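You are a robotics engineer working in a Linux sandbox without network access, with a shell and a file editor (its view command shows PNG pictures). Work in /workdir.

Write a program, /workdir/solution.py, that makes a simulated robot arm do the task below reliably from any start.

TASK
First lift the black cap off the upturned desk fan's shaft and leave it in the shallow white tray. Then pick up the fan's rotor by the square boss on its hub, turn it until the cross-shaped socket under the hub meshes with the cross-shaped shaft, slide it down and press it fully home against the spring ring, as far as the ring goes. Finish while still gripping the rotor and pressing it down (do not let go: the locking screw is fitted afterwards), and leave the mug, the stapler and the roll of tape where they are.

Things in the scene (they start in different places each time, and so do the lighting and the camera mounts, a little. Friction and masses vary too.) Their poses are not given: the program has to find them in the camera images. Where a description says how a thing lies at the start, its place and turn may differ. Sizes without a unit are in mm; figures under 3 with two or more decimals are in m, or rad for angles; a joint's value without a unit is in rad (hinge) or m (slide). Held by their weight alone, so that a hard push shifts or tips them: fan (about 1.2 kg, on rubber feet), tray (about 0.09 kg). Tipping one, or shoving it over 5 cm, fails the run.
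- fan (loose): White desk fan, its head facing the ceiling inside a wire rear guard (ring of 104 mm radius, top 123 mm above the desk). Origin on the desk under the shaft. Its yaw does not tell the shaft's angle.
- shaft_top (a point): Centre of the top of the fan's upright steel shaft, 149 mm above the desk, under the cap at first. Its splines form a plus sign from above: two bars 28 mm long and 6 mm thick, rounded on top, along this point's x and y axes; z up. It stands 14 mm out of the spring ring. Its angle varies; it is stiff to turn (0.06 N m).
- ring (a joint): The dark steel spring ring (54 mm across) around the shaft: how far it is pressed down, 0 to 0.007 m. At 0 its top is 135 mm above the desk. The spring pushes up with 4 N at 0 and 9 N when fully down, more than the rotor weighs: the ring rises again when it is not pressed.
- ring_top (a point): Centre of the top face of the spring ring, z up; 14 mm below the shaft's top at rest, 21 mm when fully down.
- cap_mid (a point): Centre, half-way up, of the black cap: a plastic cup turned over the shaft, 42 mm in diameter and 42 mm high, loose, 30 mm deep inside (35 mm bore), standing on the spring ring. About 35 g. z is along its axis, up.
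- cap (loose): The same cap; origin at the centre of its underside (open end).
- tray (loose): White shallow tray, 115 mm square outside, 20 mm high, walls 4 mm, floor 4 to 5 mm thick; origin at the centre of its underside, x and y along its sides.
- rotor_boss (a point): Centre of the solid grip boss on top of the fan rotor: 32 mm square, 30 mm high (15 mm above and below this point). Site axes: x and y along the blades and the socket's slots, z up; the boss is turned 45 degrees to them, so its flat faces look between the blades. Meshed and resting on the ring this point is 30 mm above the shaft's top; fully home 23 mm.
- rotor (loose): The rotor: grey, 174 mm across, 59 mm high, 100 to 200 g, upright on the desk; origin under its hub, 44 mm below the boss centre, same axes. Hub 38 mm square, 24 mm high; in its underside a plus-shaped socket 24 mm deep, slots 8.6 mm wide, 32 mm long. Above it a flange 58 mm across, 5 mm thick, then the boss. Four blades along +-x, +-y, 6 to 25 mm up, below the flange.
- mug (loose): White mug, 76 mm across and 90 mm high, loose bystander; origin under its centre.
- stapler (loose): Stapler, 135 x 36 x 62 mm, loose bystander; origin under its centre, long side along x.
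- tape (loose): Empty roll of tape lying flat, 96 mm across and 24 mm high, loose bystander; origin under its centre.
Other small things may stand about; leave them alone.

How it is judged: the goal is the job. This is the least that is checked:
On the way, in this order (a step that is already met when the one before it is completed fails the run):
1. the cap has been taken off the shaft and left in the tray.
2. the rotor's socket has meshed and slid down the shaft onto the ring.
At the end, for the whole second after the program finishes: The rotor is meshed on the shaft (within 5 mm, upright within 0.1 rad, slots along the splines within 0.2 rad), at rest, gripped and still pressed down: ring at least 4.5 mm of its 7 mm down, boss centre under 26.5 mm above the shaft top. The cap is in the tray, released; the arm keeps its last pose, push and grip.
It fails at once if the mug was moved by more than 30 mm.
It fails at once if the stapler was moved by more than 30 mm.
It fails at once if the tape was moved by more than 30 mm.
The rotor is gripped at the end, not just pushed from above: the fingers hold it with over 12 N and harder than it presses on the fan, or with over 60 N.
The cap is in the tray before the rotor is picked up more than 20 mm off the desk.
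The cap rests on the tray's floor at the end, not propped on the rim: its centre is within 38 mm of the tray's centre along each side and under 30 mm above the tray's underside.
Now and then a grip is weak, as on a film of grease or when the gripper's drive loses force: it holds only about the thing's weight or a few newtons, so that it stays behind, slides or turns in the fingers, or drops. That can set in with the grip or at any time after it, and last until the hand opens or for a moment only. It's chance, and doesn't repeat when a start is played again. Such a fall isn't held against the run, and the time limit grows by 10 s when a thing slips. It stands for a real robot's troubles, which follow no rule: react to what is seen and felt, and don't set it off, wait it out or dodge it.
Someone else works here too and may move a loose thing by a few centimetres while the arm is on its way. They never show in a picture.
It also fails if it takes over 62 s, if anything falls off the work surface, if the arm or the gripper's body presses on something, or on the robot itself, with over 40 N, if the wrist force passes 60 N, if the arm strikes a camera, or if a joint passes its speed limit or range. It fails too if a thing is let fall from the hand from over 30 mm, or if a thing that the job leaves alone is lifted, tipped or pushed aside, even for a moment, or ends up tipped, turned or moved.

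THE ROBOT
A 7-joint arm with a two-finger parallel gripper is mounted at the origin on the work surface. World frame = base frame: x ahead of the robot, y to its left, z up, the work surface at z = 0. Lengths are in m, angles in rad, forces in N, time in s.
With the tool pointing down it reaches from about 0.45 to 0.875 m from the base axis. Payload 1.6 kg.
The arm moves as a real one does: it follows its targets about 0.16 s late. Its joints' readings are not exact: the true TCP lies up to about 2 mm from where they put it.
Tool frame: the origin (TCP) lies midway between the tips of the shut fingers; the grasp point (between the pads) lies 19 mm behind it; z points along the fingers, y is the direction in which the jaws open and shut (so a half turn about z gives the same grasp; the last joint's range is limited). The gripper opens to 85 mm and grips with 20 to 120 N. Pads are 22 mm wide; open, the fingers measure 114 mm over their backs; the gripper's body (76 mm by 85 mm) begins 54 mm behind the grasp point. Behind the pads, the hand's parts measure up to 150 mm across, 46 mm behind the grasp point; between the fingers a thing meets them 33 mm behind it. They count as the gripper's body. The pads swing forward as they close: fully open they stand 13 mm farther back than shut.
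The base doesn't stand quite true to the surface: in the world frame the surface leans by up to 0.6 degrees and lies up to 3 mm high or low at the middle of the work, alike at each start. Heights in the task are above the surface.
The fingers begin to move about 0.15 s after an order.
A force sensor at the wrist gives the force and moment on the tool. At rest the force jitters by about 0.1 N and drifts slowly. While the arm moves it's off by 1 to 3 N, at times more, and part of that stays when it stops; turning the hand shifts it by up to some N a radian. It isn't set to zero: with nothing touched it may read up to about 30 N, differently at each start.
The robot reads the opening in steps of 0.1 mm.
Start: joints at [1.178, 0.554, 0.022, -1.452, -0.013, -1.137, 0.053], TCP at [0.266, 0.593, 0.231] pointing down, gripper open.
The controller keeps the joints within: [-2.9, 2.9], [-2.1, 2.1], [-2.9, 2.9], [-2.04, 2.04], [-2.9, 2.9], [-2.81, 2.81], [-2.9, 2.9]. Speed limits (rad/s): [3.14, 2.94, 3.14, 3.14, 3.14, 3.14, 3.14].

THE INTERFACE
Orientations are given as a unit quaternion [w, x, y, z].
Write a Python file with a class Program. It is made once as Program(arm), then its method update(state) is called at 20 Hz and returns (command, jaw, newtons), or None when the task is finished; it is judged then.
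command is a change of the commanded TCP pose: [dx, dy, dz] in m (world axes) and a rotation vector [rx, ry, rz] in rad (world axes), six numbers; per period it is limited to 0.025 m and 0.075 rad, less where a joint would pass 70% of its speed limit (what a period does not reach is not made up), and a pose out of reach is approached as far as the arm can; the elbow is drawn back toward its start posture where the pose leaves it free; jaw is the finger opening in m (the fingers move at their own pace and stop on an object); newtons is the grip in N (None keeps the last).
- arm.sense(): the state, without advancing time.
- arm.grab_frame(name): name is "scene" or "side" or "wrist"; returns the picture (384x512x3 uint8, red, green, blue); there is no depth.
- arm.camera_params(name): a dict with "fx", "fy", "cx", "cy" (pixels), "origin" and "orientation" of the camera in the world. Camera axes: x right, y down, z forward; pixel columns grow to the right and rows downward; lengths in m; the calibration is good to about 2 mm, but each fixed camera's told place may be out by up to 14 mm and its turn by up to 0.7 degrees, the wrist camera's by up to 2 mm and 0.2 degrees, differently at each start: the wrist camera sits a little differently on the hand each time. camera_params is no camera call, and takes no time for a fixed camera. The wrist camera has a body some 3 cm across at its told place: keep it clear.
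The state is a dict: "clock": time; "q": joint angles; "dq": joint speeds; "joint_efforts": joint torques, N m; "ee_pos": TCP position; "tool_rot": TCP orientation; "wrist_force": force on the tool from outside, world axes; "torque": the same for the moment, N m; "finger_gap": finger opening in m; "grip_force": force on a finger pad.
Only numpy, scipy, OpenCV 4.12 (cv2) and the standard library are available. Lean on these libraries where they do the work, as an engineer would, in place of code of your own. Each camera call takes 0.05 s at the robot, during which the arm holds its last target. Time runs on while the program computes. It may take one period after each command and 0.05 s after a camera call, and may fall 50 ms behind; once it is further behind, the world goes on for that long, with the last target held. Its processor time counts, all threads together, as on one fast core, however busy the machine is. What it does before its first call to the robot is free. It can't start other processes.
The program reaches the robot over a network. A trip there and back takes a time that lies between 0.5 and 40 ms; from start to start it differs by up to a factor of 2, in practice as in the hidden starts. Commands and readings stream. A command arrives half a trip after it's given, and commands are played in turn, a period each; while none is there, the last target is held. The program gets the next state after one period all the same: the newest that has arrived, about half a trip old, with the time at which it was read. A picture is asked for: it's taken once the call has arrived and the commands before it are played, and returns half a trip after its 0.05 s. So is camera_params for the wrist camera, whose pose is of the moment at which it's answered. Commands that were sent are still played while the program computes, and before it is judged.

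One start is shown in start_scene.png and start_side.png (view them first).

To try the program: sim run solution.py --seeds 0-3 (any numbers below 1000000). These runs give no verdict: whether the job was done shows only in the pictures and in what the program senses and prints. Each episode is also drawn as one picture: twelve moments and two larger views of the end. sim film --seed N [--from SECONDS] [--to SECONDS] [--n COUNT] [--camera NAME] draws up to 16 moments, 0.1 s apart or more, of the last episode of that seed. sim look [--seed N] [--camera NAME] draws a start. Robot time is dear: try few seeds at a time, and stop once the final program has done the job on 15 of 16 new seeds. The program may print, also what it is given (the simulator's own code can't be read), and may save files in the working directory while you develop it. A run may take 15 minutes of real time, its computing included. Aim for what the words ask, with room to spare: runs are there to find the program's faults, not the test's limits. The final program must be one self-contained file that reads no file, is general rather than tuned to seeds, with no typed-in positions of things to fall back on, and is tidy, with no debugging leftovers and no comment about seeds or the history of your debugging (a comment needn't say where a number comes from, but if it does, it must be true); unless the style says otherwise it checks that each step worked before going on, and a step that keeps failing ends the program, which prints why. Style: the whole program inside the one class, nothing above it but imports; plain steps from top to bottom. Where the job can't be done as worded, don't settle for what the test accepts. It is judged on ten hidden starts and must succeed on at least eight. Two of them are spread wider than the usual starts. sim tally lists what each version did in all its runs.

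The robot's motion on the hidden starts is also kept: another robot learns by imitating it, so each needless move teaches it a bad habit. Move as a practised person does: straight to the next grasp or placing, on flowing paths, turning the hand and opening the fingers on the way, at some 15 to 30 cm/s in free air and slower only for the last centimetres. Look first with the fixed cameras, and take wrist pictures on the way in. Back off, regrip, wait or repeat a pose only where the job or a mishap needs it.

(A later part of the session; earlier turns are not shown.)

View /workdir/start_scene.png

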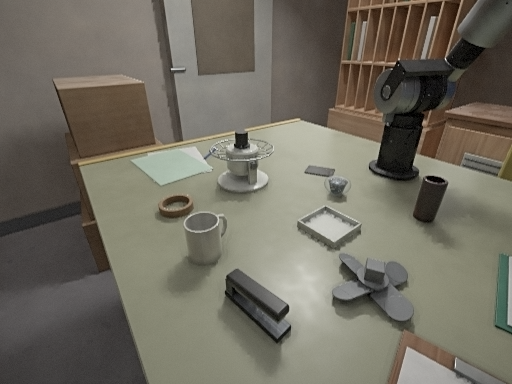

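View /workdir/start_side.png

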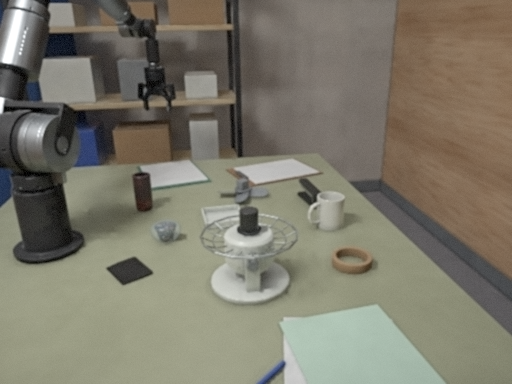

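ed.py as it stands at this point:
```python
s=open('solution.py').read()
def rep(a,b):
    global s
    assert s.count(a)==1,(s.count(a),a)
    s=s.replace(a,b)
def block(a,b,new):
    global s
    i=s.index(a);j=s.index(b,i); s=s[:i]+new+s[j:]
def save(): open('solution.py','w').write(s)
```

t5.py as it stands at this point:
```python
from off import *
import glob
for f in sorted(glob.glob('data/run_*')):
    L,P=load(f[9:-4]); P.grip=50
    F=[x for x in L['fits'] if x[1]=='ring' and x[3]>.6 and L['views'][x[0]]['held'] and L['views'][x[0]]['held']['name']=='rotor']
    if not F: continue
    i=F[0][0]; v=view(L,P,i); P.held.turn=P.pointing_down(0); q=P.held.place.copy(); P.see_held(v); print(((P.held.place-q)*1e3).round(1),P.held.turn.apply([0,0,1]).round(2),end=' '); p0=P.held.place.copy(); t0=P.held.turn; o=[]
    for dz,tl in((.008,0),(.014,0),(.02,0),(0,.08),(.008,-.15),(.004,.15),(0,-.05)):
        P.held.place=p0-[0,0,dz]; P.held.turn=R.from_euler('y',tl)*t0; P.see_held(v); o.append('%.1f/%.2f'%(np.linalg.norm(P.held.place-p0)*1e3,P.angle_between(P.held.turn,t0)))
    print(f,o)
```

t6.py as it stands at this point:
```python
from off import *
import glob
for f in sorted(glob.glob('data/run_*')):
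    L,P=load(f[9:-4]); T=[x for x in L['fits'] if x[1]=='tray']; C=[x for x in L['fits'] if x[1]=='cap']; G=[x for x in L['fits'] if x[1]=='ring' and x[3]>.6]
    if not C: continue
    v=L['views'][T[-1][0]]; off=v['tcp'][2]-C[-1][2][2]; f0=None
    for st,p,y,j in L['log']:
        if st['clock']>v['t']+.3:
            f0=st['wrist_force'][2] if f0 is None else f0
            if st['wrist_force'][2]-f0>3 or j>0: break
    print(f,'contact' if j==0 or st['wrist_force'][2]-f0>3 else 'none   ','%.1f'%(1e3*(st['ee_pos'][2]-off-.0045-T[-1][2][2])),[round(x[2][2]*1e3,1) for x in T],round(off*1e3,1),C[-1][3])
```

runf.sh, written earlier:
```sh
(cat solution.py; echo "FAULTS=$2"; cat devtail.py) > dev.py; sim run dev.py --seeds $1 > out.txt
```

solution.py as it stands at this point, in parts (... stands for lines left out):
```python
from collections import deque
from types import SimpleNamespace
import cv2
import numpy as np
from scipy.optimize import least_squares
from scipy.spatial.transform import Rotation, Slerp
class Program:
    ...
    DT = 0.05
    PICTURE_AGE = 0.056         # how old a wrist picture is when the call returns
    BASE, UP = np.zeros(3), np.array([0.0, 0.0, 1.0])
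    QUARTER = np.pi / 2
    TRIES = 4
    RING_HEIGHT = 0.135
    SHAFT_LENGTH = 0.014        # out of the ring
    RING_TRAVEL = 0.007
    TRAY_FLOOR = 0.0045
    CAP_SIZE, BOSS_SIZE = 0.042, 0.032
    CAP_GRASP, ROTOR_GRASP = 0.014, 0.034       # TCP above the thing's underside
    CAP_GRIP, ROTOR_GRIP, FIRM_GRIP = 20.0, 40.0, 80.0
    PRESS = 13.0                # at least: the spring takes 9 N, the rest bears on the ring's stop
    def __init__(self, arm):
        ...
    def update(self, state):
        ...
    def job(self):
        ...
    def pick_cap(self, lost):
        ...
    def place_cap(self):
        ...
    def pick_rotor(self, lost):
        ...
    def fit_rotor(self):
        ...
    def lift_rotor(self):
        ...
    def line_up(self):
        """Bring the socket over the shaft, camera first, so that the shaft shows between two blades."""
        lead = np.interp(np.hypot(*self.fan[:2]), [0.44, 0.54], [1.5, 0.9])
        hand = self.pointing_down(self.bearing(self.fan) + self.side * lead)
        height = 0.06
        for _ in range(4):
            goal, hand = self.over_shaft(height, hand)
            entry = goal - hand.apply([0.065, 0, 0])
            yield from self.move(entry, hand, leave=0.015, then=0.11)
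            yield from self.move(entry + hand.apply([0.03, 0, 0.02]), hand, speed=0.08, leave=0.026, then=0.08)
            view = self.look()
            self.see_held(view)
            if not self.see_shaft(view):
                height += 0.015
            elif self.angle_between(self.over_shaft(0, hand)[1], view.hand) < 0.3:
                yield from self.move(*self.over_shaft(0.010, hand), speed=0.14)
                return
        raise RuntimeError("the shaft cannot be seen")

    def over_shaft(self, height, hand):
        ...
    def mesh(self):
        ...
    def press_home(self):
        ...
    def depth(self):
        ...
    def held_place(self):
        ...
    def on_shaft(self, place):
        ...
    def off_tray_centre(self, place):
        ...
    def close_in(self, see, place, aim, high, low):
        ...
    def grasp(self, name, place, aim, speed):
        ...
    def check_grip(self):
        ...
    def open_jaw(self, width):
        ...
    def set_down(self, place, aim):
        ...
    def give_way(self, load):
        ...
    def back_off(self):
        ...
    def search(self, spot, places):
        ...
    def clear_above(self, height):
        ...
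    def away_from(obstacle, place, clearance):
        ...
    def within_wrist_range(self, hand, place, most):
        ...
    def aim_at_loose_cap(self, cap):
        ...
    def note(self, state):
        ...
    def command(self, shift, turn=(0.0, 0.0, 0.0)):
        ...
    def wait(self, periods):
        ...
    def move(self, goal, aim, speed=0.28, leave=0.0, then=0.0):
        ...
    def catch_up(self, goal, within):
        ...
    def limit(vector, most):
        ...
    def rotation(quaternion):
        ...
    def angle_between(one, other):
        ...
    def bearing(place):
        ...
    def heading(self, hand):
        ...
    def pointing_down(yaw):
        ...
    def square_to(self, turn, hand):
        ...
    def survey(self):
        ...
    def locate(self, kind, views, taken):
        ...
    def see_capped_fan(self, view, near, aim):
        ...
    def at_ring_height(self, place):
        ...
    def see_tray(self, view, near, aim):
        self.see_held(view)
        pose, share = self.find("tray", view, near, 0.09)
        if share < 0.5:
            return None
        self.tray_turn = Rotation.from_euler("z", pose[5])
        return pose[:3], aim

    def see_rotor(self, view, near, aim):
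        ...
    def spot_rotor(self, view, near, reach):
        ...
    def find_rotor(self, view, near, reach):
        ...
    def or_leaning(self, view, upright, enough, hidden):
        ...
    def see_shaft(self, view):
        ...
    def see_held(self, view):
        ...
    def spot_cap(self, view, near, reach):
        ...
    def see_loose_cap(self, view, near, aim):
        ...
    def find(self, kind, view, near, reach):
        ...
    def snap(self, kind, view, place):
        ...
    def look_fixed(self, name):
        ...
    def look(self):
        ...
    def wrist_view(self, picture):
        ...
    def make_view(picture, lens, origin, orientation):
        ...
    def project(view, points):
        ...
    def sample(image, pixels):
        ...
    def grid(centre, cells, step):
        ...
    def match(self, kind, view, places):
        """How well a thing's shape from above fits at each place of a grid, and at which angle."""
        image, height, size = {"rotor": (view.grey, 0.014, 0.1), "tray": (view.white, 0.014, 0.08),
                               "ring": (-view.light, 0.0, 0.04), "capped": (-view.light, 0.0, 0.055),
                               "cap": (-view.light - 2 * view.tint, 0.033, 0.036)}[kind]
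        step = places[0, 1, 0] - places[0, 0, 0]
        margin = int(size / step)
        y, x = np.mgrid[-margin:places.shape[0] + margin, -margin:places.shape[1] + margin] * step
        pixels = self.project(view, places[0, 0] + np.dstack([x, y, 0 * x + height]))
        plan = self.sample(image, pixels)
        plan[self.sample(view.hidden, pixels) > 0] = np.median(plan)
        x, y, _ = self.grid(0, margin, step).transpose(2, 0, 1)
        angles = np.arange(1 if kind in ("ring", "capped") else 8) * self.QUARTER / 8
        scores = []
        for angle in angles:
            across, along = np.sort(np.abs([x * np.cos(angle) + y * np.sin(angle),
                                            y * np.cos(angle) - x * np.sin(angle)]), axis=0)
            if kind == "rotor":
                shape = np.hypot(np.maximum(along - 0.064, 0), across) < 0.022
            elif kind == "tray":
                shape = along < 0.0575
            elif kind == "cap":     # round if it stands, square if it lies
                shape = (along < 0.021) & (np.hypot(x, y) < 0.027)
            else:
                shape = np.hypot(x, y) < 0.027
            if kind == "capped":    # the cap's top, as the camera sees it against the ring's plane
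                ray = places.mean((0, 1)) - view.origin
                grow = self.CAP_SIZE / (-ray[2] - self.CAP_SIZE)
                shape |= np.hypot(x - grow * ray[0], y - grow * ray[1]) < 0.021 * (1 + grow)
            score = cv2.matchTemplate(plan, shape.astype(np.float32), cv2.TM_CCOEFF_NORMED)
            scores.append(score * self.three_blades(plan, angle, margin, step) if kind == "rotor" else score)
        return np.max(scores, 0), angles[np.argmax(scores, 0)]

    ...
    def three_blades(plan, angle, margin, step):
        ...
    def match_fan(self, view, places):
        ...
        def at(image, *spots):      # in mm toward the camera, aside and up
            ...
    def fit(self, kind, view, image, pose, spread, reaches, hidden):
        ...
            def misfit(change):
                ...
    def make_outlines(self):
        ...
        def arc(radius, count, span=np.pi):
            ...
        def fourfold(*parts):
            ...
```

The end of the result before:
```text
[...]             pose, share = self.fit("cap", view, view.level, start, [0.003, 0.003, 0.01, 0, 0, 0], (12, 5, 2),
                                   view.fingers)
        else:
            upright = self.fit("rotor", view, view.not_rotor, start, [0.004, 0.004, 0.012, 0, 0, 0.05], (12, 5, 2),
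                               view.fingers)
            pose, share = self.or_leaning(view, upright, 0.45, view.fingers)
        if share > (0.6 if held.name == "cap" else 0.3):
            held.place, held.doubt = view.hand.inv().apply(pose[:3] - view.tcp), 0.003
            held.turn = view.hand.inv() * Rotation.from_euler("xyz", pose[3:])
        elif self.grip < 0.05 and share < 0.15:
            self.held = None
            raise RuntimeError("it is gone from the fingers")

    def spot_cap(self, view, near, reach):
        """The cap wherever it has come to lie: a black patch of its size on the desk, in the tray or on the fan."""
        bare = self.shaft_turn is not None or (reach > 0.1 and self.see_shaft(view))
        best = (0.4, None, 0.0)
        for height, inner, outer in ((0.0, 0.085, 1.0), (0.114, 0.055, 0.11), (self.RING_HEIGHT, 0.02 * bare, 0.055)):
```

```bash
cd /workdir && python3 - <<'E'
from ed import *
rep("""            view = self.look()
            self.see_held(view)
            if not self.see_shaft(view):
                height += 0.015
            elif self.angle_between(self.over_shaft(0, hand)[1], view.hand) < 0.3:
""","""            view, expected = self.look(), self.fan
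            self.see_held(view)
            if not self.see_shaft(view) or np.linalg.norm((self.fan - expected)[:2]) > 0.010:
                height += 0.015     # hidden by a blade, or the fan has been moved: look again
            elif self.angle_between(self.over_shaft(0, hand)[1], view.hand) < 0.3:
""")
save()
E
sed -n 118,140p solution.py; time sim run solution.py --seeds 200-203
```

```text
            yield from self.line_up()
            yield from self.mesh()
        yield from self.press_home()

    def lift_rotor(self):
        """Lift it clear of the mug and the guard. If it is seen or felt to slip, put it back for a new grip."""
        if self.target[2] < 0.1:
            from_guard = self.away_from(self.fan, self.target, 0.195)
            if from_guard.any():        # a dropped rotor may lie with a blade under the guard
                beside = self.target + from_guard + 0.05 * self.UP
                yield from self.move(beside, self.aim, speed=0.1, leave=0.005, then=0.1)
            yield from self.move(self.clear_above(0.23), self.aim, leave=0.095, then=0.28)
            self.see_held(self.look())
            if self.held.place[2] > self.ROTOR_GRASP + 0.009 or self.grip < 0.3 * self.newtons:
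                yield from self.set_down(self.rotor, self.aim)
                raise RuntimeError("it slips in the fingers, put back")
        elif self.target[2] < 0.21:
            yield from self.move(self.clear_above(0.24), self.aim, speed=0.15, leave=0.02, then=0.1)
        self.newtons = self.FIRM_GRIP

    def line_up(self):
        """Bring the socket over the shaft, camera first, so that the shaft shows between two blades."""
        lead = np.interp(np.hypot(*self.fan[:2]), [0.44, 0.54], [1.5, 0.9])
seed 200: ran (16.63 s)
  peaks (forces smoothed over 0.04 s; joint_speed as a share of its limit): {'wrist_N': 18.05, 'joint_speed': 0.22}
  printed:
    Done: the cap is in the tray, and the rotor is gripped and pressed home.
seed 201: ran (17.18 s)
  peaks (forces smoothed over 0.04 s; joint_speed as a share of its limit): {'wrist_N': 16.99, 'joint_speed': 0.18}
  printed:
    Done: the cap is in the tray, and the rotor is gripped and pressed home.
seed 202: ran (17.63 s)
  peaks (forces smoothed over 0.04 s; joint_speed as a share of its limit): {'wrist_N': 15.17, 'joint_speed': 0.27}
  printed:
    Done: the cap is in the tray, and the rotor is gripped and pressed home.
seed 203: ran (21.06 s)
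  peaks (forces smoothed over 0.04 s; joint_speed as a share of its limit): {'wrist_N': 16.23, 'joint_speed': 0.26}; upsets: ['tray was moved 23 mm at 7.8 s']
  printed:
    3.6 s, cap: it slipped out of the fingers
    Done: the cap is in the tray, and the rotor is gripped and pressed home.
seed 200 drawn, picture: /workdir/pics/film_94_200.png
seed 201 drawn, picture: /workdir/pics/film_94_201.png
seed 202 drawn, picture: /workdir/pics/film_94_202.png
seed 203 drawn, picture: /workdir/pics/film_94_203.png
4 run

real	2m23.509s
user	0m0.073s
sys	0m0.017s
```

View /workdir/pics/film_94_203.png

View /workdir/pics/film_94_200.png

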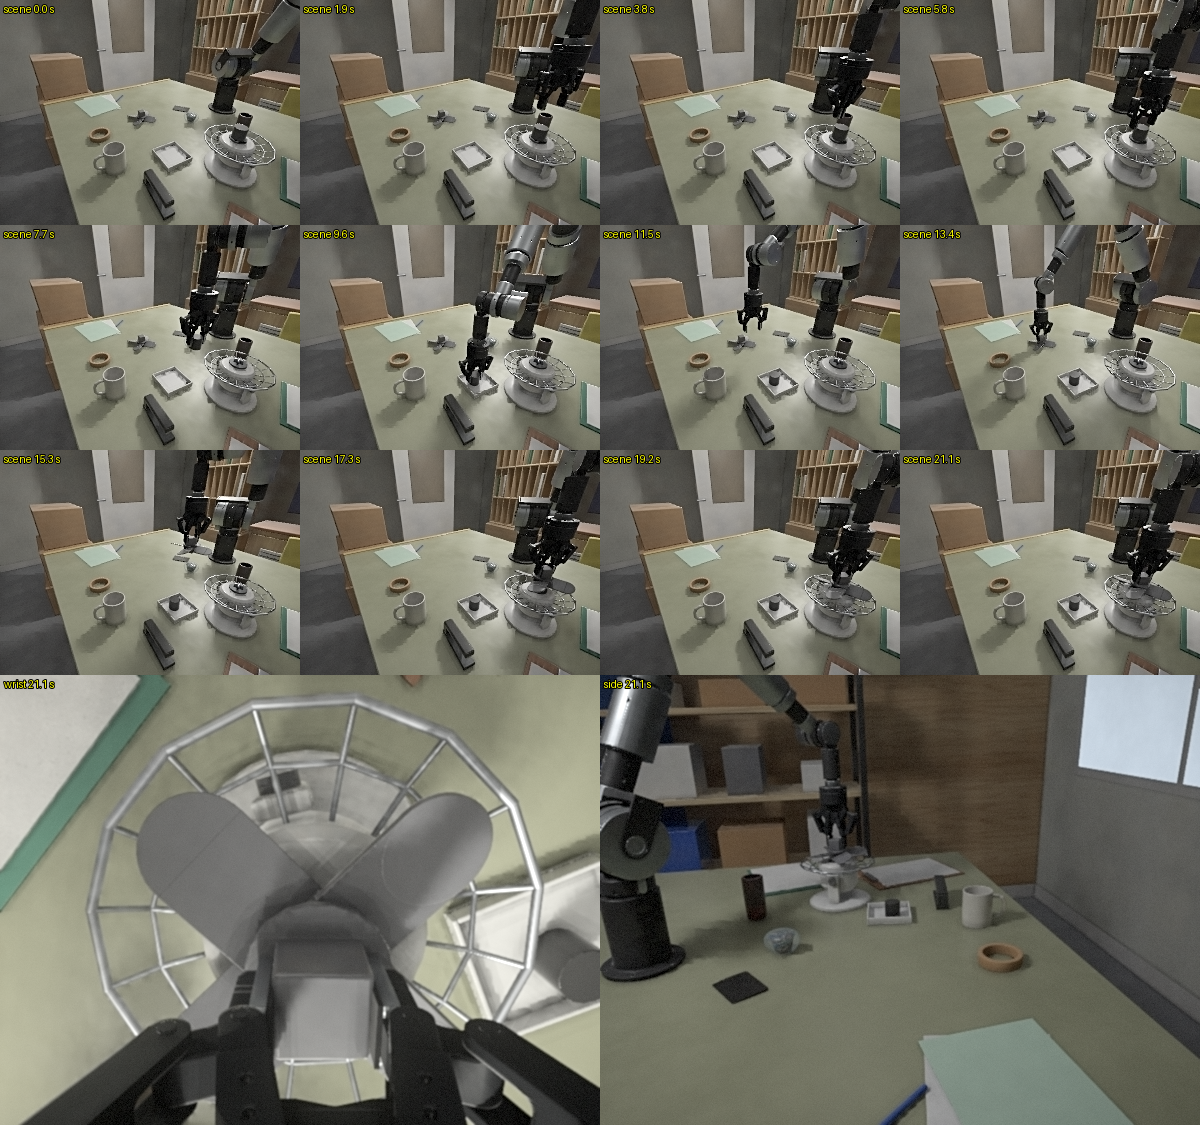

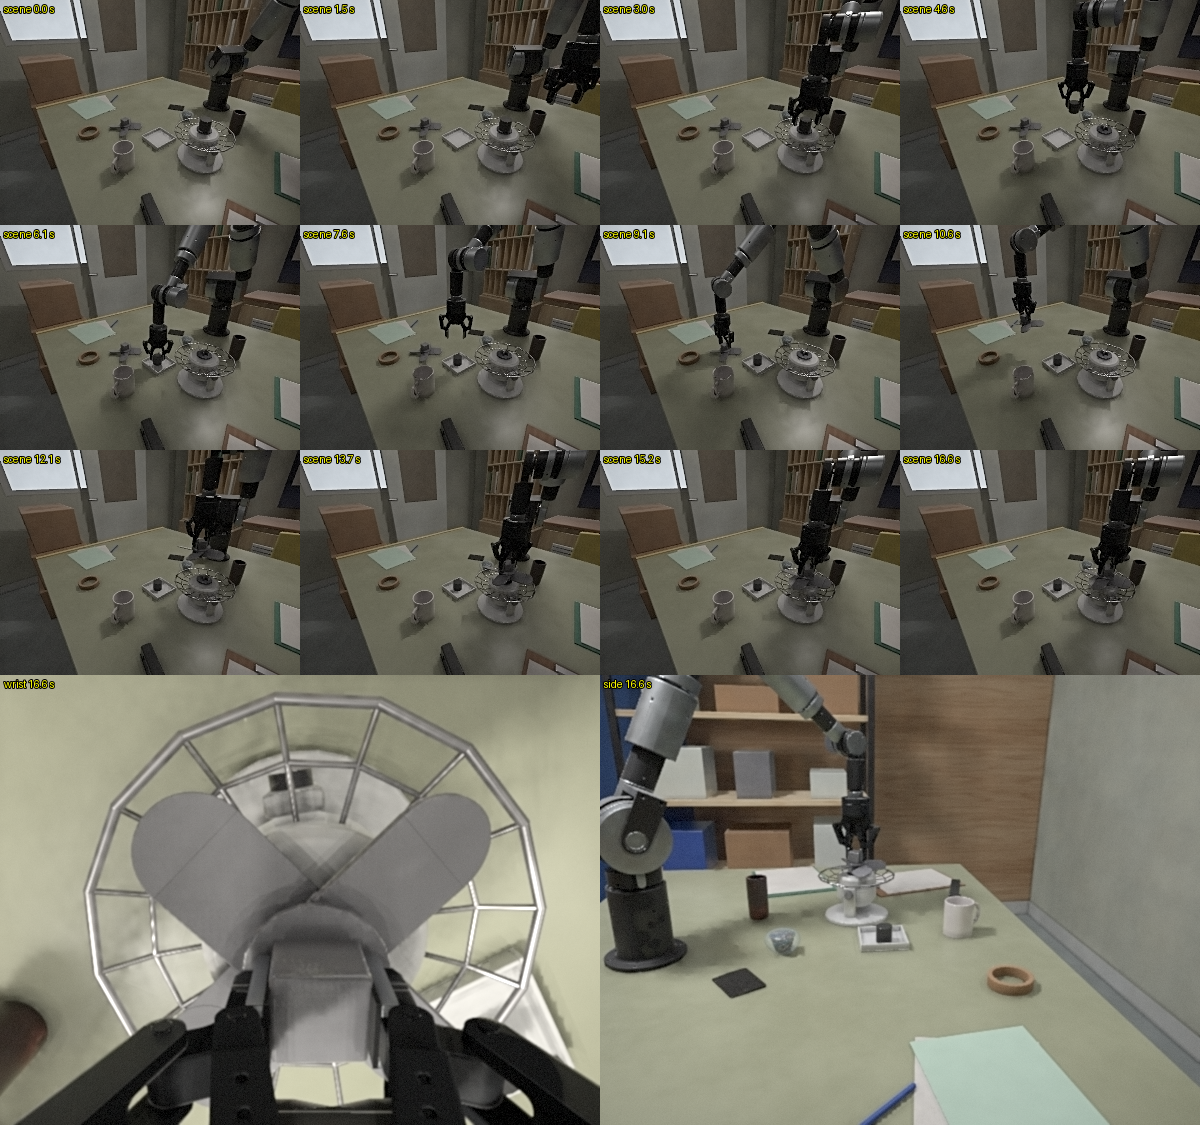

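```bash
cd /workdir && sim run solution.py --seeds 204-209
```

```text
seed 204: ran (18.18 s)
  peaks (forces smoothed over 0.04 s; joint_speed as a share of its limit): {'wrist_N': 16.01, 'joint_speed': 0.25}
  printed:
    Done: the cap is in the tray, and the rotor is gripped and pressed home.
seed 205: ran (20.85 s)
  peaks (forces smoothed over 0.04 s; joint_speed as a share of its limit): {'wrist_N': 17.33, 'joint_speed': 0.16}; upsets: ['tray was moved 21 mm at 4.9 s']
  printed:
    6.8 s, cap: the wrist camera does not find what it looks for
    Done: the cap is in the tray, and the rotor is gripped and pressed home.
seed 206: ran (17.43 s)
  peaks (forces smoothed over 0.04 s; joint_speed as a share of its limit): {'wrist_N': 15.43, 'joint_speed': 0.2}; upsets: ['tray was moved 22 mm at 4.8 s']
  printed:
    Done: the cap is in the tray, and the rotor is gripped and pressed home.
seed 207: ran (17.67 s)
  peaks (forces smoothed over 0.04 s; joint_speed as a share of its limit): {'wrist_N': 16.92, 'joint_speed': 0.22}; upsets: ['tray was moved 16 mm at 4.4 s']
  printed:
    Done: the cap is in the tray, and the rotor is gripped and pressed home.
seed 208: ran (17.24 s)
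  peaks (forces smoothed over 0.04 s; joint_speed as a share of its limit): {'wrist_N': 20.38, 'joint_speed': 0.21}
  printed:
    Done: the cap is in the tray, and the rotor is gripped and pressed home.
seed 209: ran (21.12 s)
  peaks (forces smoothed over 0.04 s; joint_speed as a share of its limit): {'wrist_N': 26.97, 'joint_speed': 0.23}
  printed:
    17.5 s, rotor: the grip is weak, gripping again on the shaft
    Done: the cap is in the tray, and the rotor is gripped and pressed home.
seed 204 drawn, picture: /workdir/pics/film_100_204.png
seed 205 drawn, picture: /workdir/pics/film_100_205.png
seed 206 drawn, picture: /workdir/pics/film_100_206.png
seed 207 drawn, picture: /workdir/pics/film_100_207.png
seed 208 drawn, picture: /workdir/pics/film_100_208.png
seed 209 drawn, picture: /workdir/pics/film_100_209.png
6 run
```

```bash
cd /workdir && cp pics/film_100_205.png f205.png; bash runf.sh 205 "{}"; cat out.txt; cat show.py off.py
```

View /workdir/pics/film_100_205.png

View /workdir/pics/film_100_209.png

```text
seed 205: ran (21.71 s)
  peaks (forces smoothed over 0.04 s; joint_speed as a share of its limit): {'wrist_N': 18.5, 'joint_speed': 0.16}; upsets: ['tray was moved 21 mm at 4.9 s']
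  printed:
    rough [0.58  0.126 0.135] [ 0.664 -0.06   0.   ] [ 0.592 -0.39   0.   ]
    2.29 v0 capped [572.9 125.2 130.9] [0. 0. 0.] 0.88 35ms
    2.75 v1 capped [573.3 124.8 131. ] [0. 0. 0.] 0.74 27ms
    4.67 v2 ring [573.1 125.1 134.7] [0. 0. 0.] 0.94 24ms
       shaft True 0.182
    5.28 v3 cap [648.7 -32.3 148.3] [-0.    -0.001 -0.002] 0.91 36ms
       held [-0.1 -1.9 12.3] [-0.  0. -1.]
    5.28 v3 tray [663.3 -73.5  -2.9] [ 0.     0.    -0.073] 0.95 40ms
    5.69 v4 cap [661.  -59.2  87.8] [-0.    -0.003  0.001] 1.00 23ms
       held [-0.1 -1.9 12.2] [-0.  0. -1.]
    5.69 v4 tray [664.5 -53.2  -2.1] [ 0.     0.    -0.072] 0.55 44ms
    5.91 v5 cap [661.5 -67.8  55.5] [-0.  0. -0.] 1.00 28ms
       held [ 0.  -1.9 12.1] [ 0.  0. -1.]
    5.91 v5 tray [665.2 -44.2  -3.3] [ 0.     0.    -0.071] 0.48 36ms
    6.58 v6 cap [664.  -51.2  95.9] [-0.    -0.002  0.001] 1.00 23ms
       held [-0.  -1.9 12.1] [ 0.  0. -1.]
    6.58 v6 tray [665.1 -45.4  -1.8] [ 0.     0.    -0.072] 0.47 31ms
    6.78 v7 cap [663.2 -50.5 125.6] [ 0.    -0.001  0.002] 1.00 19ms
       held [-0.1 -1.9 12.2] [ 0.  0. -1.]
    6.78 v7 tray [663.2 -72.1  -2.8] [ 0.     0.    -0.073] 1.00 40ms
    6.8 s, cap: the wrist camera does not find what it looks for
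    8.20 v8 cap [662.6 -55.9 166.2] [0.    0.002 0.002] 0.97 24ms
       held [-0.1 -1.9 12.2] [ 0.  0. -1.]
    8.20 v8 tray [663.1 -71.4  -3.3] [ 0.     0.    -0.072] 0.91 39ms
    8.67 v9 cap [662.3 -65.3  79.9] [-0.001 -0.     0.001] 1.00 23ms
       held [-0.  -1.9 12.2] [ 0.  0. -1.]
    8.67 v9 tray [663.2 -71.3  -3.7] [ 0.     0.    -0.072] 0.97 44ms
       spot_cap [ 0.66015246 -0.0743465   0.        ]
    12.09 v11 rotor [ 597.9 -374.5   -3.1] [0.    0.    0.957] 0.57 36ms
    12.09 v11 rotor [ 597.5 -373.9   -1.2] [0.021 0.002 0.942] 0.58 48ms
    12.56 v12 rotor [ 597.6 -375.4   -3.3] [0.   0.   0.95] 0.61 32ms
    14.18 v13 rotor [ 597.  -372.9   73. ] [ 0.   -0.   -0.63] 0.70 35ms
       held [-0.3 -2.6 34.7] [ 0. -0. -1.]
    16.33 v14 rotor [541.2  64.8 205.2] [ 0.    -0.001  0.185] 0.76 31ms
       held [ 1.2 -2.2 35.7] [-0.  0. -1.]
    16.33 v14 ring [572.9 126.1 135.9] [0. 0. 0.] 0.98 23ms
       shaft True 0.181
    19.35 v15 rotor [572.3 125.8 129.8] [-0.    -0.002  0.177] 0.60 28ms
       held [ 0.3 -2.6 36.4] [ 0. -0. -1.]
    Done: the cap is in the tray, and the rotor is gripped and pressed home.
    log 0.9249
    after: load 18.3..19.3 grip 87
seed 205 drawn, picture: /workdir/pics/film_101_205.png
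1 run
import sys
from an import *
from solution import Program
L=pickle.load(open(f'data/run_{sys.argv[1]}.pkl','rb')); P=Program(None)
idx=eval(sys.argv[2]) if len(sys.argv)>2 else range(len(L['views']))
o=[]
for i in idx:
    v=L['views'][i]; im=v['im'].copy()
    for j,k,pose,sh in L['fits']:
        if j==i:
            q=(R.from_euler('xyz',pose[3:]).apply(P.outlines[k][0])+pose[:3])@v['matrix'][:,:3].T+v['matrix'][:,3]
            for u in q[:,:2]/q[:,2:]: cv2.circle(im,tuple(u.round().astype(int)),1,(255,0,0),-1)
    cv2.putText(im,'%d t=%.1f'%(i,v['t']),(5,20),0,.6,(255,255,0),2); o.append(im)
while len(o)%4: o.append(o[0]*0)
cv2.imwrite('m1.png',np.vstack([np.hstack(o[i:i+4]) for i in range(0,len(o),4)])[...,::-1])
from an import *
from solution import Program
from types import SimpleNamespace as NS
def load(k):
    L=pickle.load(open(f'data/run_{k}.pkl','rb')); P=Program(None)
    P.eye_place,q,P.lens=L['eye']; P.eye_turn=R.from_quat(q); return L,P
def view(L,P,i):
    v=L['views'][i]; P.track=[(t,p,R.from_quat(q)) for t,p,q in v['track']]
    P.gap=v.get('gap') or min(L['log'],key=lambda l:abs(l[0]['clock']-v['t']))[0]['finger_gap']
    h=v.get('held'); P.held=h and NS(name=h['name'],width=h['width'],place=h['place'],turn=R.from_quat(h['turn']))
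    if 'held' not in v and P.gap<.045: P.held=NS(name='cap' if P.gap>.035 else 'rotor',place=np.array([0,0,.012 if P.gap>.035 else .034]),turn=R.from_euler('xz',[np.pi,np.pi/4]))
    return P.wrist_view(v['im'])
if __name__=='__main__':
  o=[]
  for k,f in(('0.9262',[.51,.316,.135]),('0.9325',[.543,-.326,.135])):
    L,P=load(k);f=np.array(f)
    for i in(0,1): v=view(L,P,i); print(P.find('capped',v,f,.09,v.level,[.01,.01,.003,0,0,0]))
    for i in(3,11,12):
        P.fan=f;v=view(L,P,i); print(P.find('ring',v,f,.07,v.level,[.01,.01,.004,0,0,0]),P.see_shaft(v),P.shaft_turn.as_rotvec()[2] if hasattr(P,'shaft_turn') else 0)
    for i in range(9,16):
        v=view(L,P,i);P.see_held_rotor(v);print(P.held.place*1e3)
    v=view(L,P,6);print(P.see_loose_cap(v,[x[2][:3] for x in L['fits'] if x[0]==5][0],.06))
    o.append(np.hstack([L['views'][i]['im']*(1-.5*view(L,P,i).hidden[...,None]*[0,1,1]) for i in(0,5,8,11)]))
  cv2.imwrite('m1.png',np.vstack(o)[...,::-1].astype('u1'))
```

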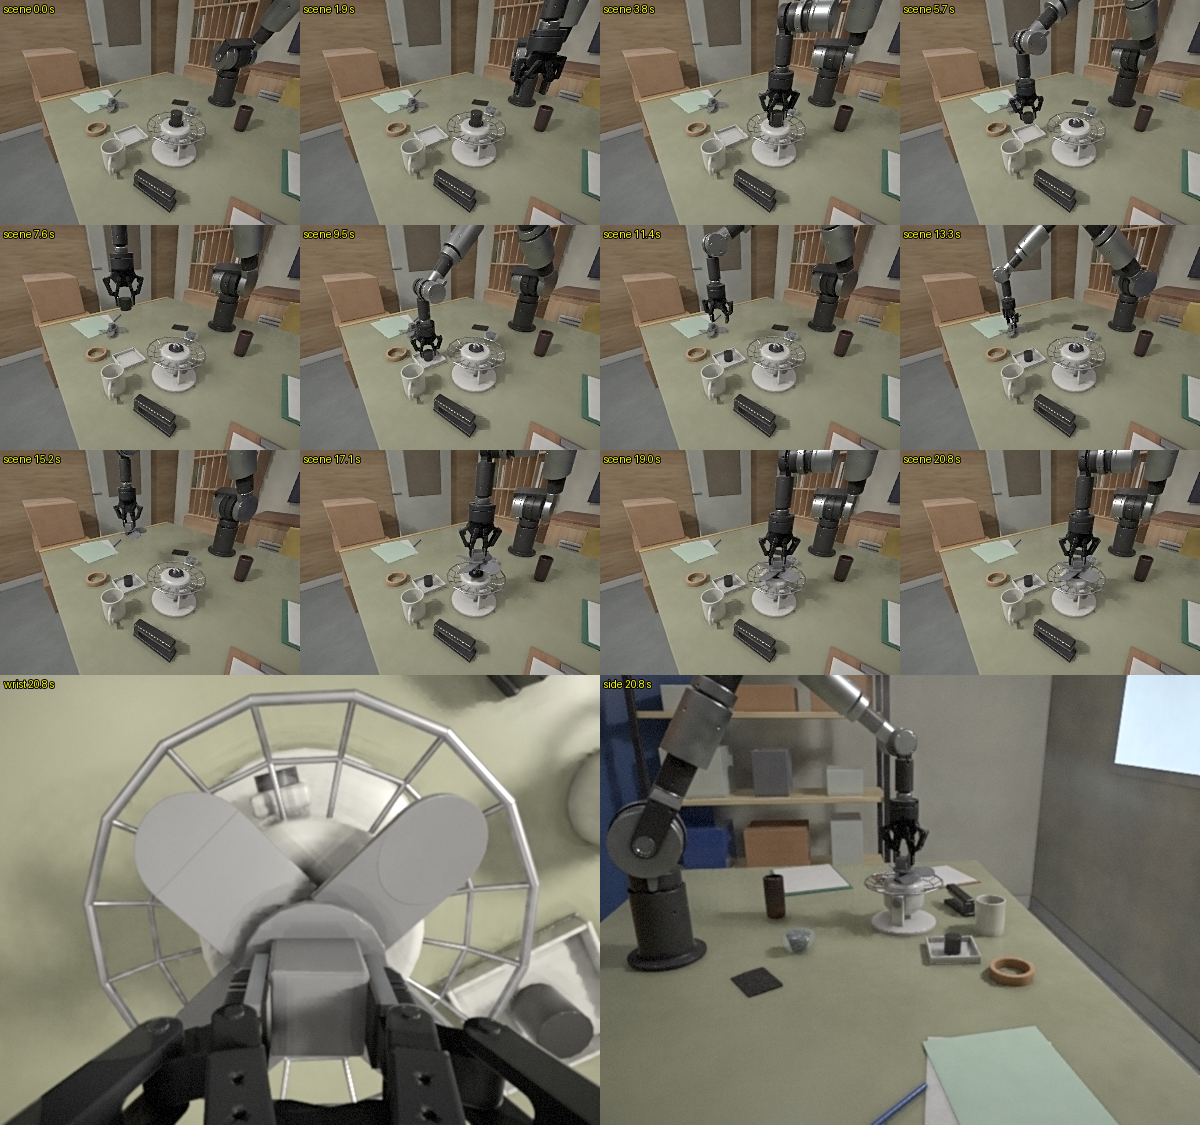

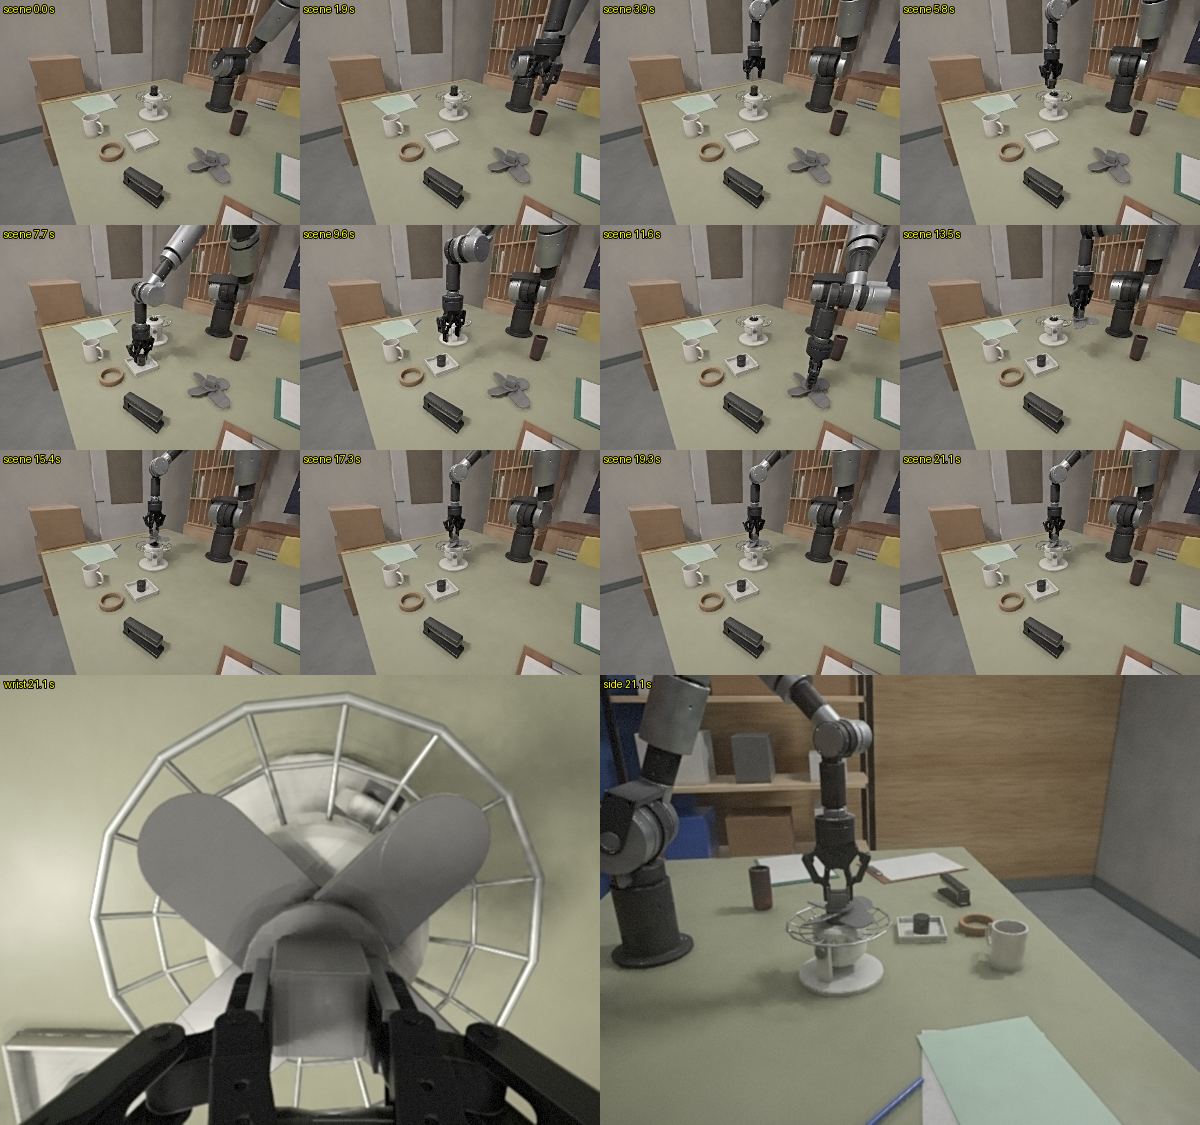

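```bash
cd /workdir && python3 show.py 0.9249 "[3,4,5,6,7,9,11,12]"; ls data/run_*
```

View /workdir/m1.png

```text
data/run_0.9184.pkl
data/run_0.9195.pkl
data/run_0.9249.pkl
data/run_0.9262.pkl
data/run_0.9289.pkl
data/run_0.9293.pkl
data/run_0.9298.pkl
data/run_0.9318.pkl
data/run_0.9325.pkl
data/run_0.9334.pkl
data/run_0.9364.pkl
data/run_0.9392.pkl
data/run_0.9415.pkl
data/run_0.9430.pkl
data/run_0.9448.pkl
data/run_0.9642.pkl
```

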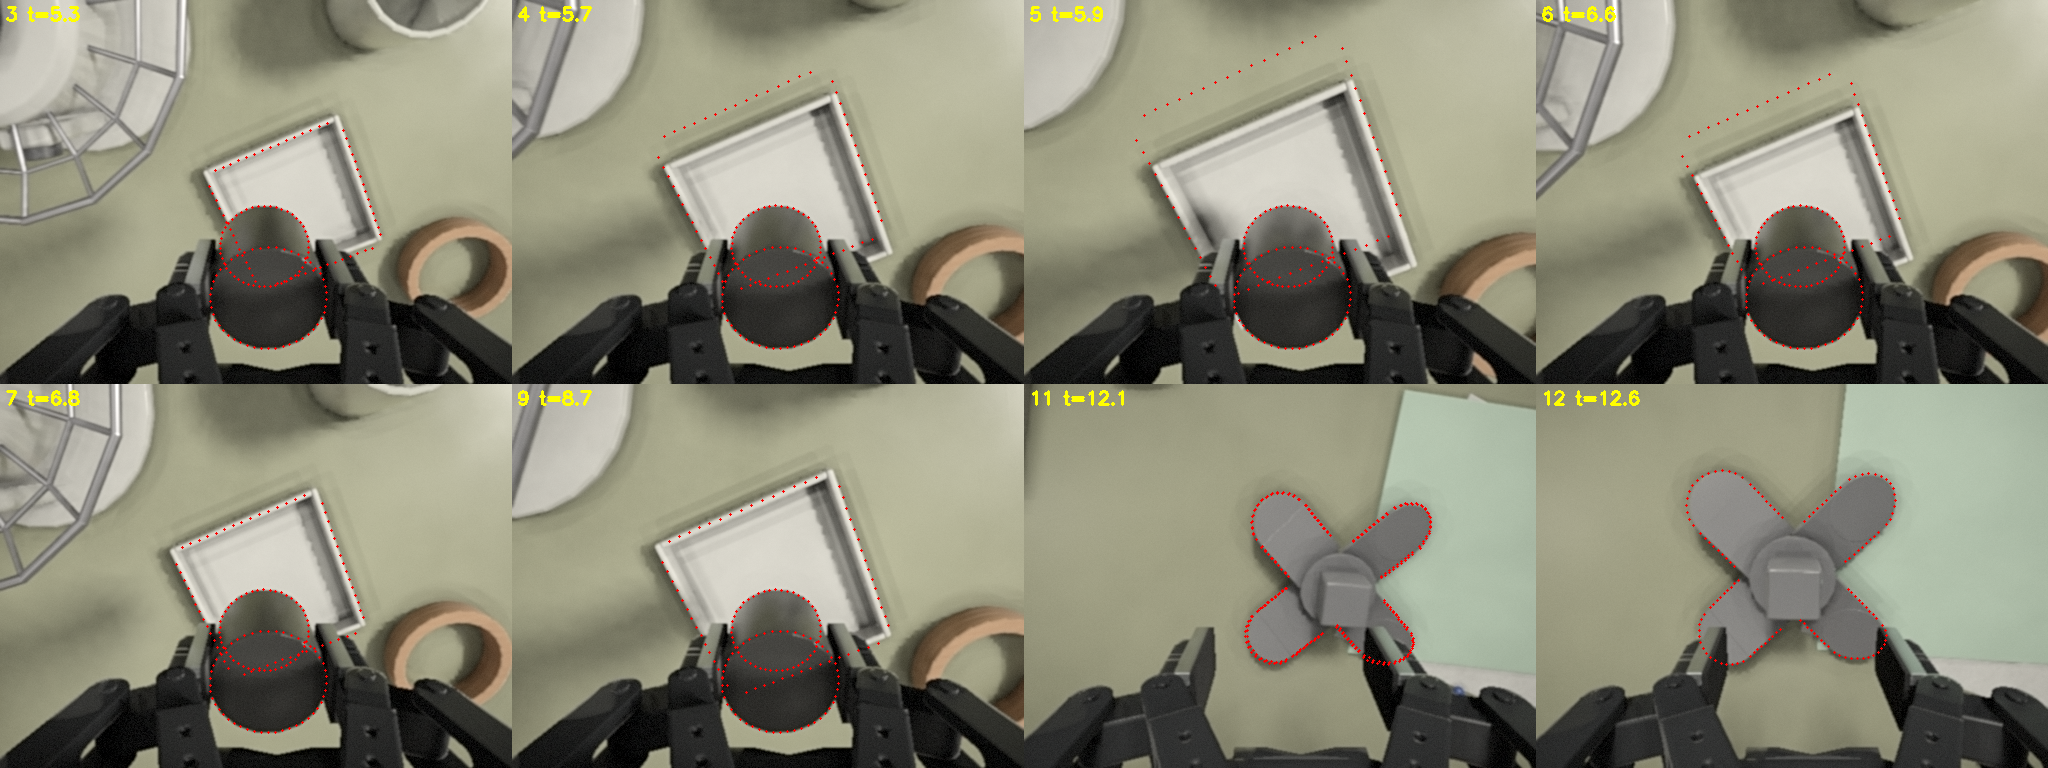

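```bash
cd /workdir && cat > t5.py <<'E'
from off import *
import glob, inspect, textwrap, solution
src=textwrap.dedent(inspect.getsource(Program.match))
old="plan[self.sample(view.hidden, pixels) > 0] = np.median(plan)"
def variant(new):
    ns=dict(vars(solution)); exec(src.replace(old,new),ns); return ns['match']
V={'now':variant(old),
 'mid':variant("h=self.sample(view.hidden, pixels) > 0; plan[h]=np.percentile(plan[~h],[50,95]).mean()"),
 'near':variant("h=self.sample(view.hidden, pixels) > 0; from scipy.ndimage import distance_transform_edt as E; plan=plan[tuple(E(h,return_distances=False,return_indices=True))]")}
res={}
for f in sorted(glob.glob('data/run_*.pkl')):
    k=f[9:-4]; L,P=load(k)
    for i,kind,pose,sh in L['fits']:
        if kind!='tray': continue
        if sh<.8: pose=[x for x in L['fits'] if x[1]=='tray'][-1][2]
        v=view(L,P,i); row=[]
        for n,m in V.items():
            e=[]
            for off in ([0,0,0],[.021,0,0],[-.01,.022,0],[-.013,-.02,0]):
                pl=P.grid(pose[:3]+off,22,.004); s,a=m(P,'tray',v,pl); b=np.unravel_index(s.argmax(),s.shape)
                e.append(np.linalg.norm(pl[b]-pose[:3])*1e3)
            row.append(max(e)); res.setdefault(n,[]).append(max(e))
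        print(k,i,round(sh,2),np.round(row))
for n in res: print(n,np.mean(res[n]),np.max(res[n]))
E
python3 t5.py
```

```text
0.9184 3 1.0 [3. 3. 6.]
0.9184 4 1.0 [3. 5. 8.]
0.9195 3 1.0 [3. 3. 3.]
0.9195 4 1.0 [3. 3. 3.]
0.9249 3 0.95 [6. 6. 5.]
0.9249 4 0.55 [37.  4.  3.]
0.9249 5 0.48 [71.  4.  5.]
0.9249 6 0.48 [41.  4.  3.]
0.9249 7 1.0 [6. 5. 6.]
0.9249 8 0.91 [5. 4. 3.]
0.9249 9 0.97 [5. 4. 3.]
0.9262 6 1.0 [3. 3. 3.]
0.9262 7 1.0 [3. 3. 3.]
0.9289 3 1.0 [3. 3. 3.]
0.9289 4 1.0 [4. 4. 5.]
0.9293 3 1.0 [3. 3. 3.]
0.9293 4 0.92 [4. 3. 3.]
0.9298 3 1.0 [8. 4. 5.]
0.9298 4 1.0 [6. 3. 4.]
0.9318 3 0.9 [3. 3. 3.]
0.9318 4 0.95 [3. 3. 3.]
0.9334 3 0.82 [3. 3. 3.]
0.9334 4 1.0 [3. 3. 4.]
0.9364 6 1.0 [3. 3. 3.]
0.9364 7 1.0 [3. 3. 3.]
0.9392 3 0.95 [4. 3. 8.]
0.9392 4 1.0 [6. 6. 6.]
0.9415 6 0.89 [3. 3. 4.]
0.9415 7 1.0 [3. 3. 4.]
0.9430 6 0.97 [15.  5.  4.]
0.9430 7 1.0 [ 6.  3. 16.]
0.9448 6 1.0 [3. 3. 3.]
0.9448 7 1.0 [ 6.  4. 10.]
0.9642 3 1.0 [3. 3. 3.]
0.9642 4 1.0 [3. 3. 3.]
now 8.180680375269858 71.1688133946323
mid 3.5228409325660284 6.324555320336766
near 4.468687193626553 16.031219541881395
```

```bash
cd /workdir && cat > t6.py <<'E'
exec(open('t5.py').read().split('res={}')[0])
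del V['near']
res={}
for f in sorted(glob.glob('data/run_*.pkl')):
    k=f[9:-4]; L,P=load(k)
    for i,kind,pose,sh in L['fits']:
        if kind not in('rotor','ring','capped') or sh<.55: continue
        if kind=='rotor' and (pose[2]>.01 or L['views'][i].get('held')): continue
        v=view(L,P,i); row=[]; st=.004 if kind=='rotor' else .002
        for n,m in V.items():
            e=[]
            for off in ([0,0,0],[.021,0,0],[-.01,.022,0],[-.013,-.02,0]):
                pl=P.grid(pose[:3]+off,round(.08/st),st); s,a=m(P,kind,v,pl); b=np.unravel_index(s.argmax(),s.shape)
                e.append(np.linalg.norm(pl[b]-pose[:3])*1e3)
            row.append(max(e)); res.setdefault((kind,n),[]).append(max(e))
        if max(row)>6: print(k,i,kind,round(sh,2),np.round(row))
for n in res: print(n,len(res[n]),np.mean(res[n]).round(1),np.max(res[n]).round(1))
E
python3 t6.py; cat t4.py; python3 t4.py | tail -8
```

```text
0.9195 0 capped 0.94 [6. 5.]
0.9289 1 capped 1.0 [6. 6.]
0.9289 2 ring 0.9 [6. 6.]
0.9289 6 rotor 0.7 [6. 3.]
0.9325 3 ring 0.62 [94. 95.]
0.9642 9 ring 0.56 [7. 1.]
0.9642 10 ring 0.82 [ 3. 11.]
0.9642 15 ring 1.0 [7. 2.]
('capped', 'now') 36 4.2 6.3
('capped', 'mid') 36 4.1 6.3
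('ring', 'now') 41 4.7 93.9
('ring', 'mid') 41 4.7 94.9
('rotor', 'now') 47 3.2 6.4
('rotor', 'mid') 47 3.0 5.0
from off import *
import glob,time
P=Program(None); rows=[]
for n,f in enumerate(sorted(glob.glob('data/p_*'))):
    d=pickle.load(open(f,'rb')); t=time.process_time()
    V=[P.make_view(d[k][0],d[k][1],d[k][1]['origin'],P.rotation(d[k][1]['orientation'])) for k in('scene','side')]
    tot=[]
    import numpy
    o=[];tk=[]
    im=top(*d['scene'],0.01,.2,.9,-.5,.5,.005)
    orig=np.unravel_index
    for kind,col in [('fan',(255,0,0)),('tray',(0,255,0)),('rotor',(0,0,255))]:
        import sys
        loc={}
        def tr(fr,ev,arg):
            if ev=='return' and fr.f_code.co_name=='locate': loc.update(fr.f_locals)
        sys.setprofile(tr); p,_=P.locate(kind,V,tk); sys.setprofile(None); tk.append(p)
        T=loc['total']; T2=T*(np.linalg.norm(loc['places']-p,axis=2)>.08); q=loc['places'][np.unravel_index(T2.argmax(),T.shape)]
        r=T2.max()/T.max()
        if r>.68: print(n,kind,p[:2],round(r,2),q[:2])
        cv2.circle(im,(int((p[0]-.2)/.005),int((.5-p[1])/.005)),4,col,-1)
    cv2.putText(im,str(n),(2,12),0,.45,(255,255,0),1); rows.append(im)
cv2.imwrite('m1.png',np.vstack([np.hstack(rows[i*12:i*12+12]) for i in range(5)])[...,::-1])
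6 tray [ 0.49  -0.036] 0.71 [ 0.688 -0.45 ]
27 fan [ 0.448 -0.228] 0.81 [ 0.508 -0.156]
27 tray [0.49  0.042] 0.73 [0.376 0.474]
31 tray [ 0.55  -0.066] 0.75 [ 0.682 -0.432]
58 tray [0.664 0.054] 0.81 [ 0.412 -0.456]
59 tray [0.466 0.06 ] 0.71 [0.376 0.48 ]
```

```bash
cd /workdir && python3 - <<'E'
from ed import *
rep("""        plan = self.sample(image, pixels)
        plan[self.sample(view.hidden, pixels) > 0] = np.median(plan)
""","""        plan, hidden = self.sample(image, pixels), self.sample(view.hidden, pixels) > 0
        # The held cap hides much of the tray: what is hidden counts half as desk and half as tray.
        plan[hidden] = np.percentile(plan, [50, 95]).mean() if kind == "tray" and self.held else np.median(plan)
""")
save()
E
sed -i 's/^old=.*/old="XXXX"/' t5.py; python3 t5.py | tail -3; python3 show.py 0.9325 "[2,3,4,5]"
```

View /workdir/m1.png

```text
now 3.637238948026445 6.403124237432852
mid 3.637238948026445 6.403124237432852
near 3.637238948026445 6.403124237432852
```

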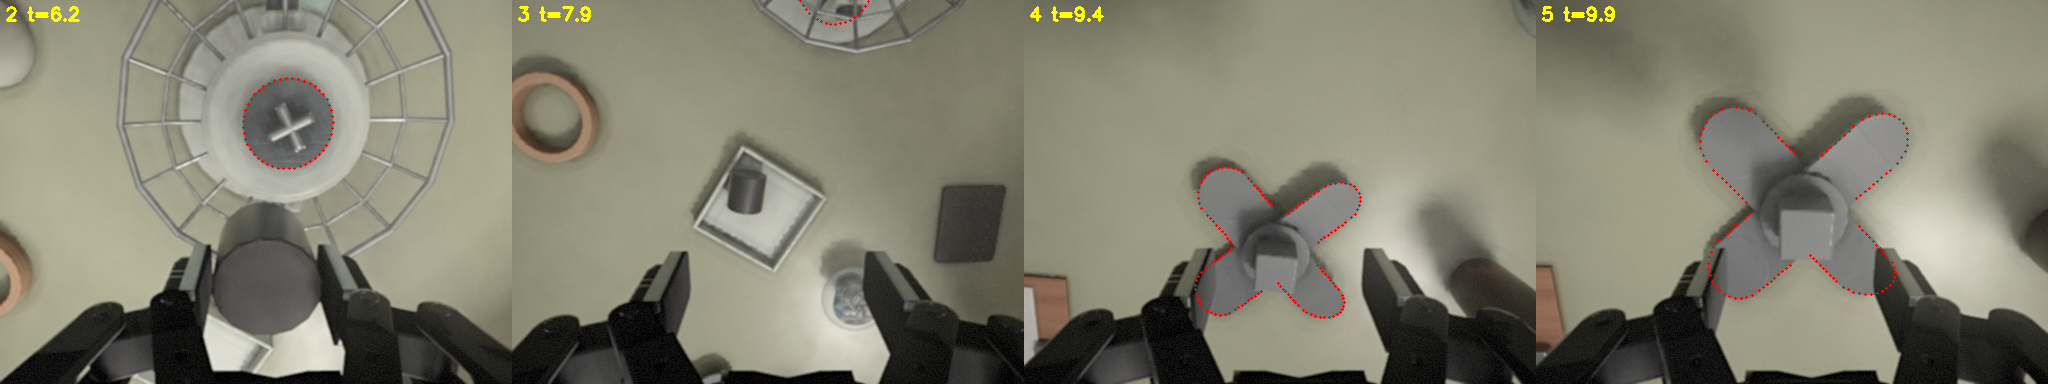

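```bash
cd /workdir && python3 - <<'E'
from ed import *
rep("""        pose, share = self.find("tray", view, near, 0.09)
        if share < 0.5:""","""        pose, share = self.find("tray", view, near, 0.09)
        if share < 0.6:""")
save()
E
sim film --seed 209 --from 15.6 --to 18.4 --n 12 --camera wrist
```

```text
picture: /workdir/pics/part_1_209.png
```

View /workdir/pics/part_1_209.png

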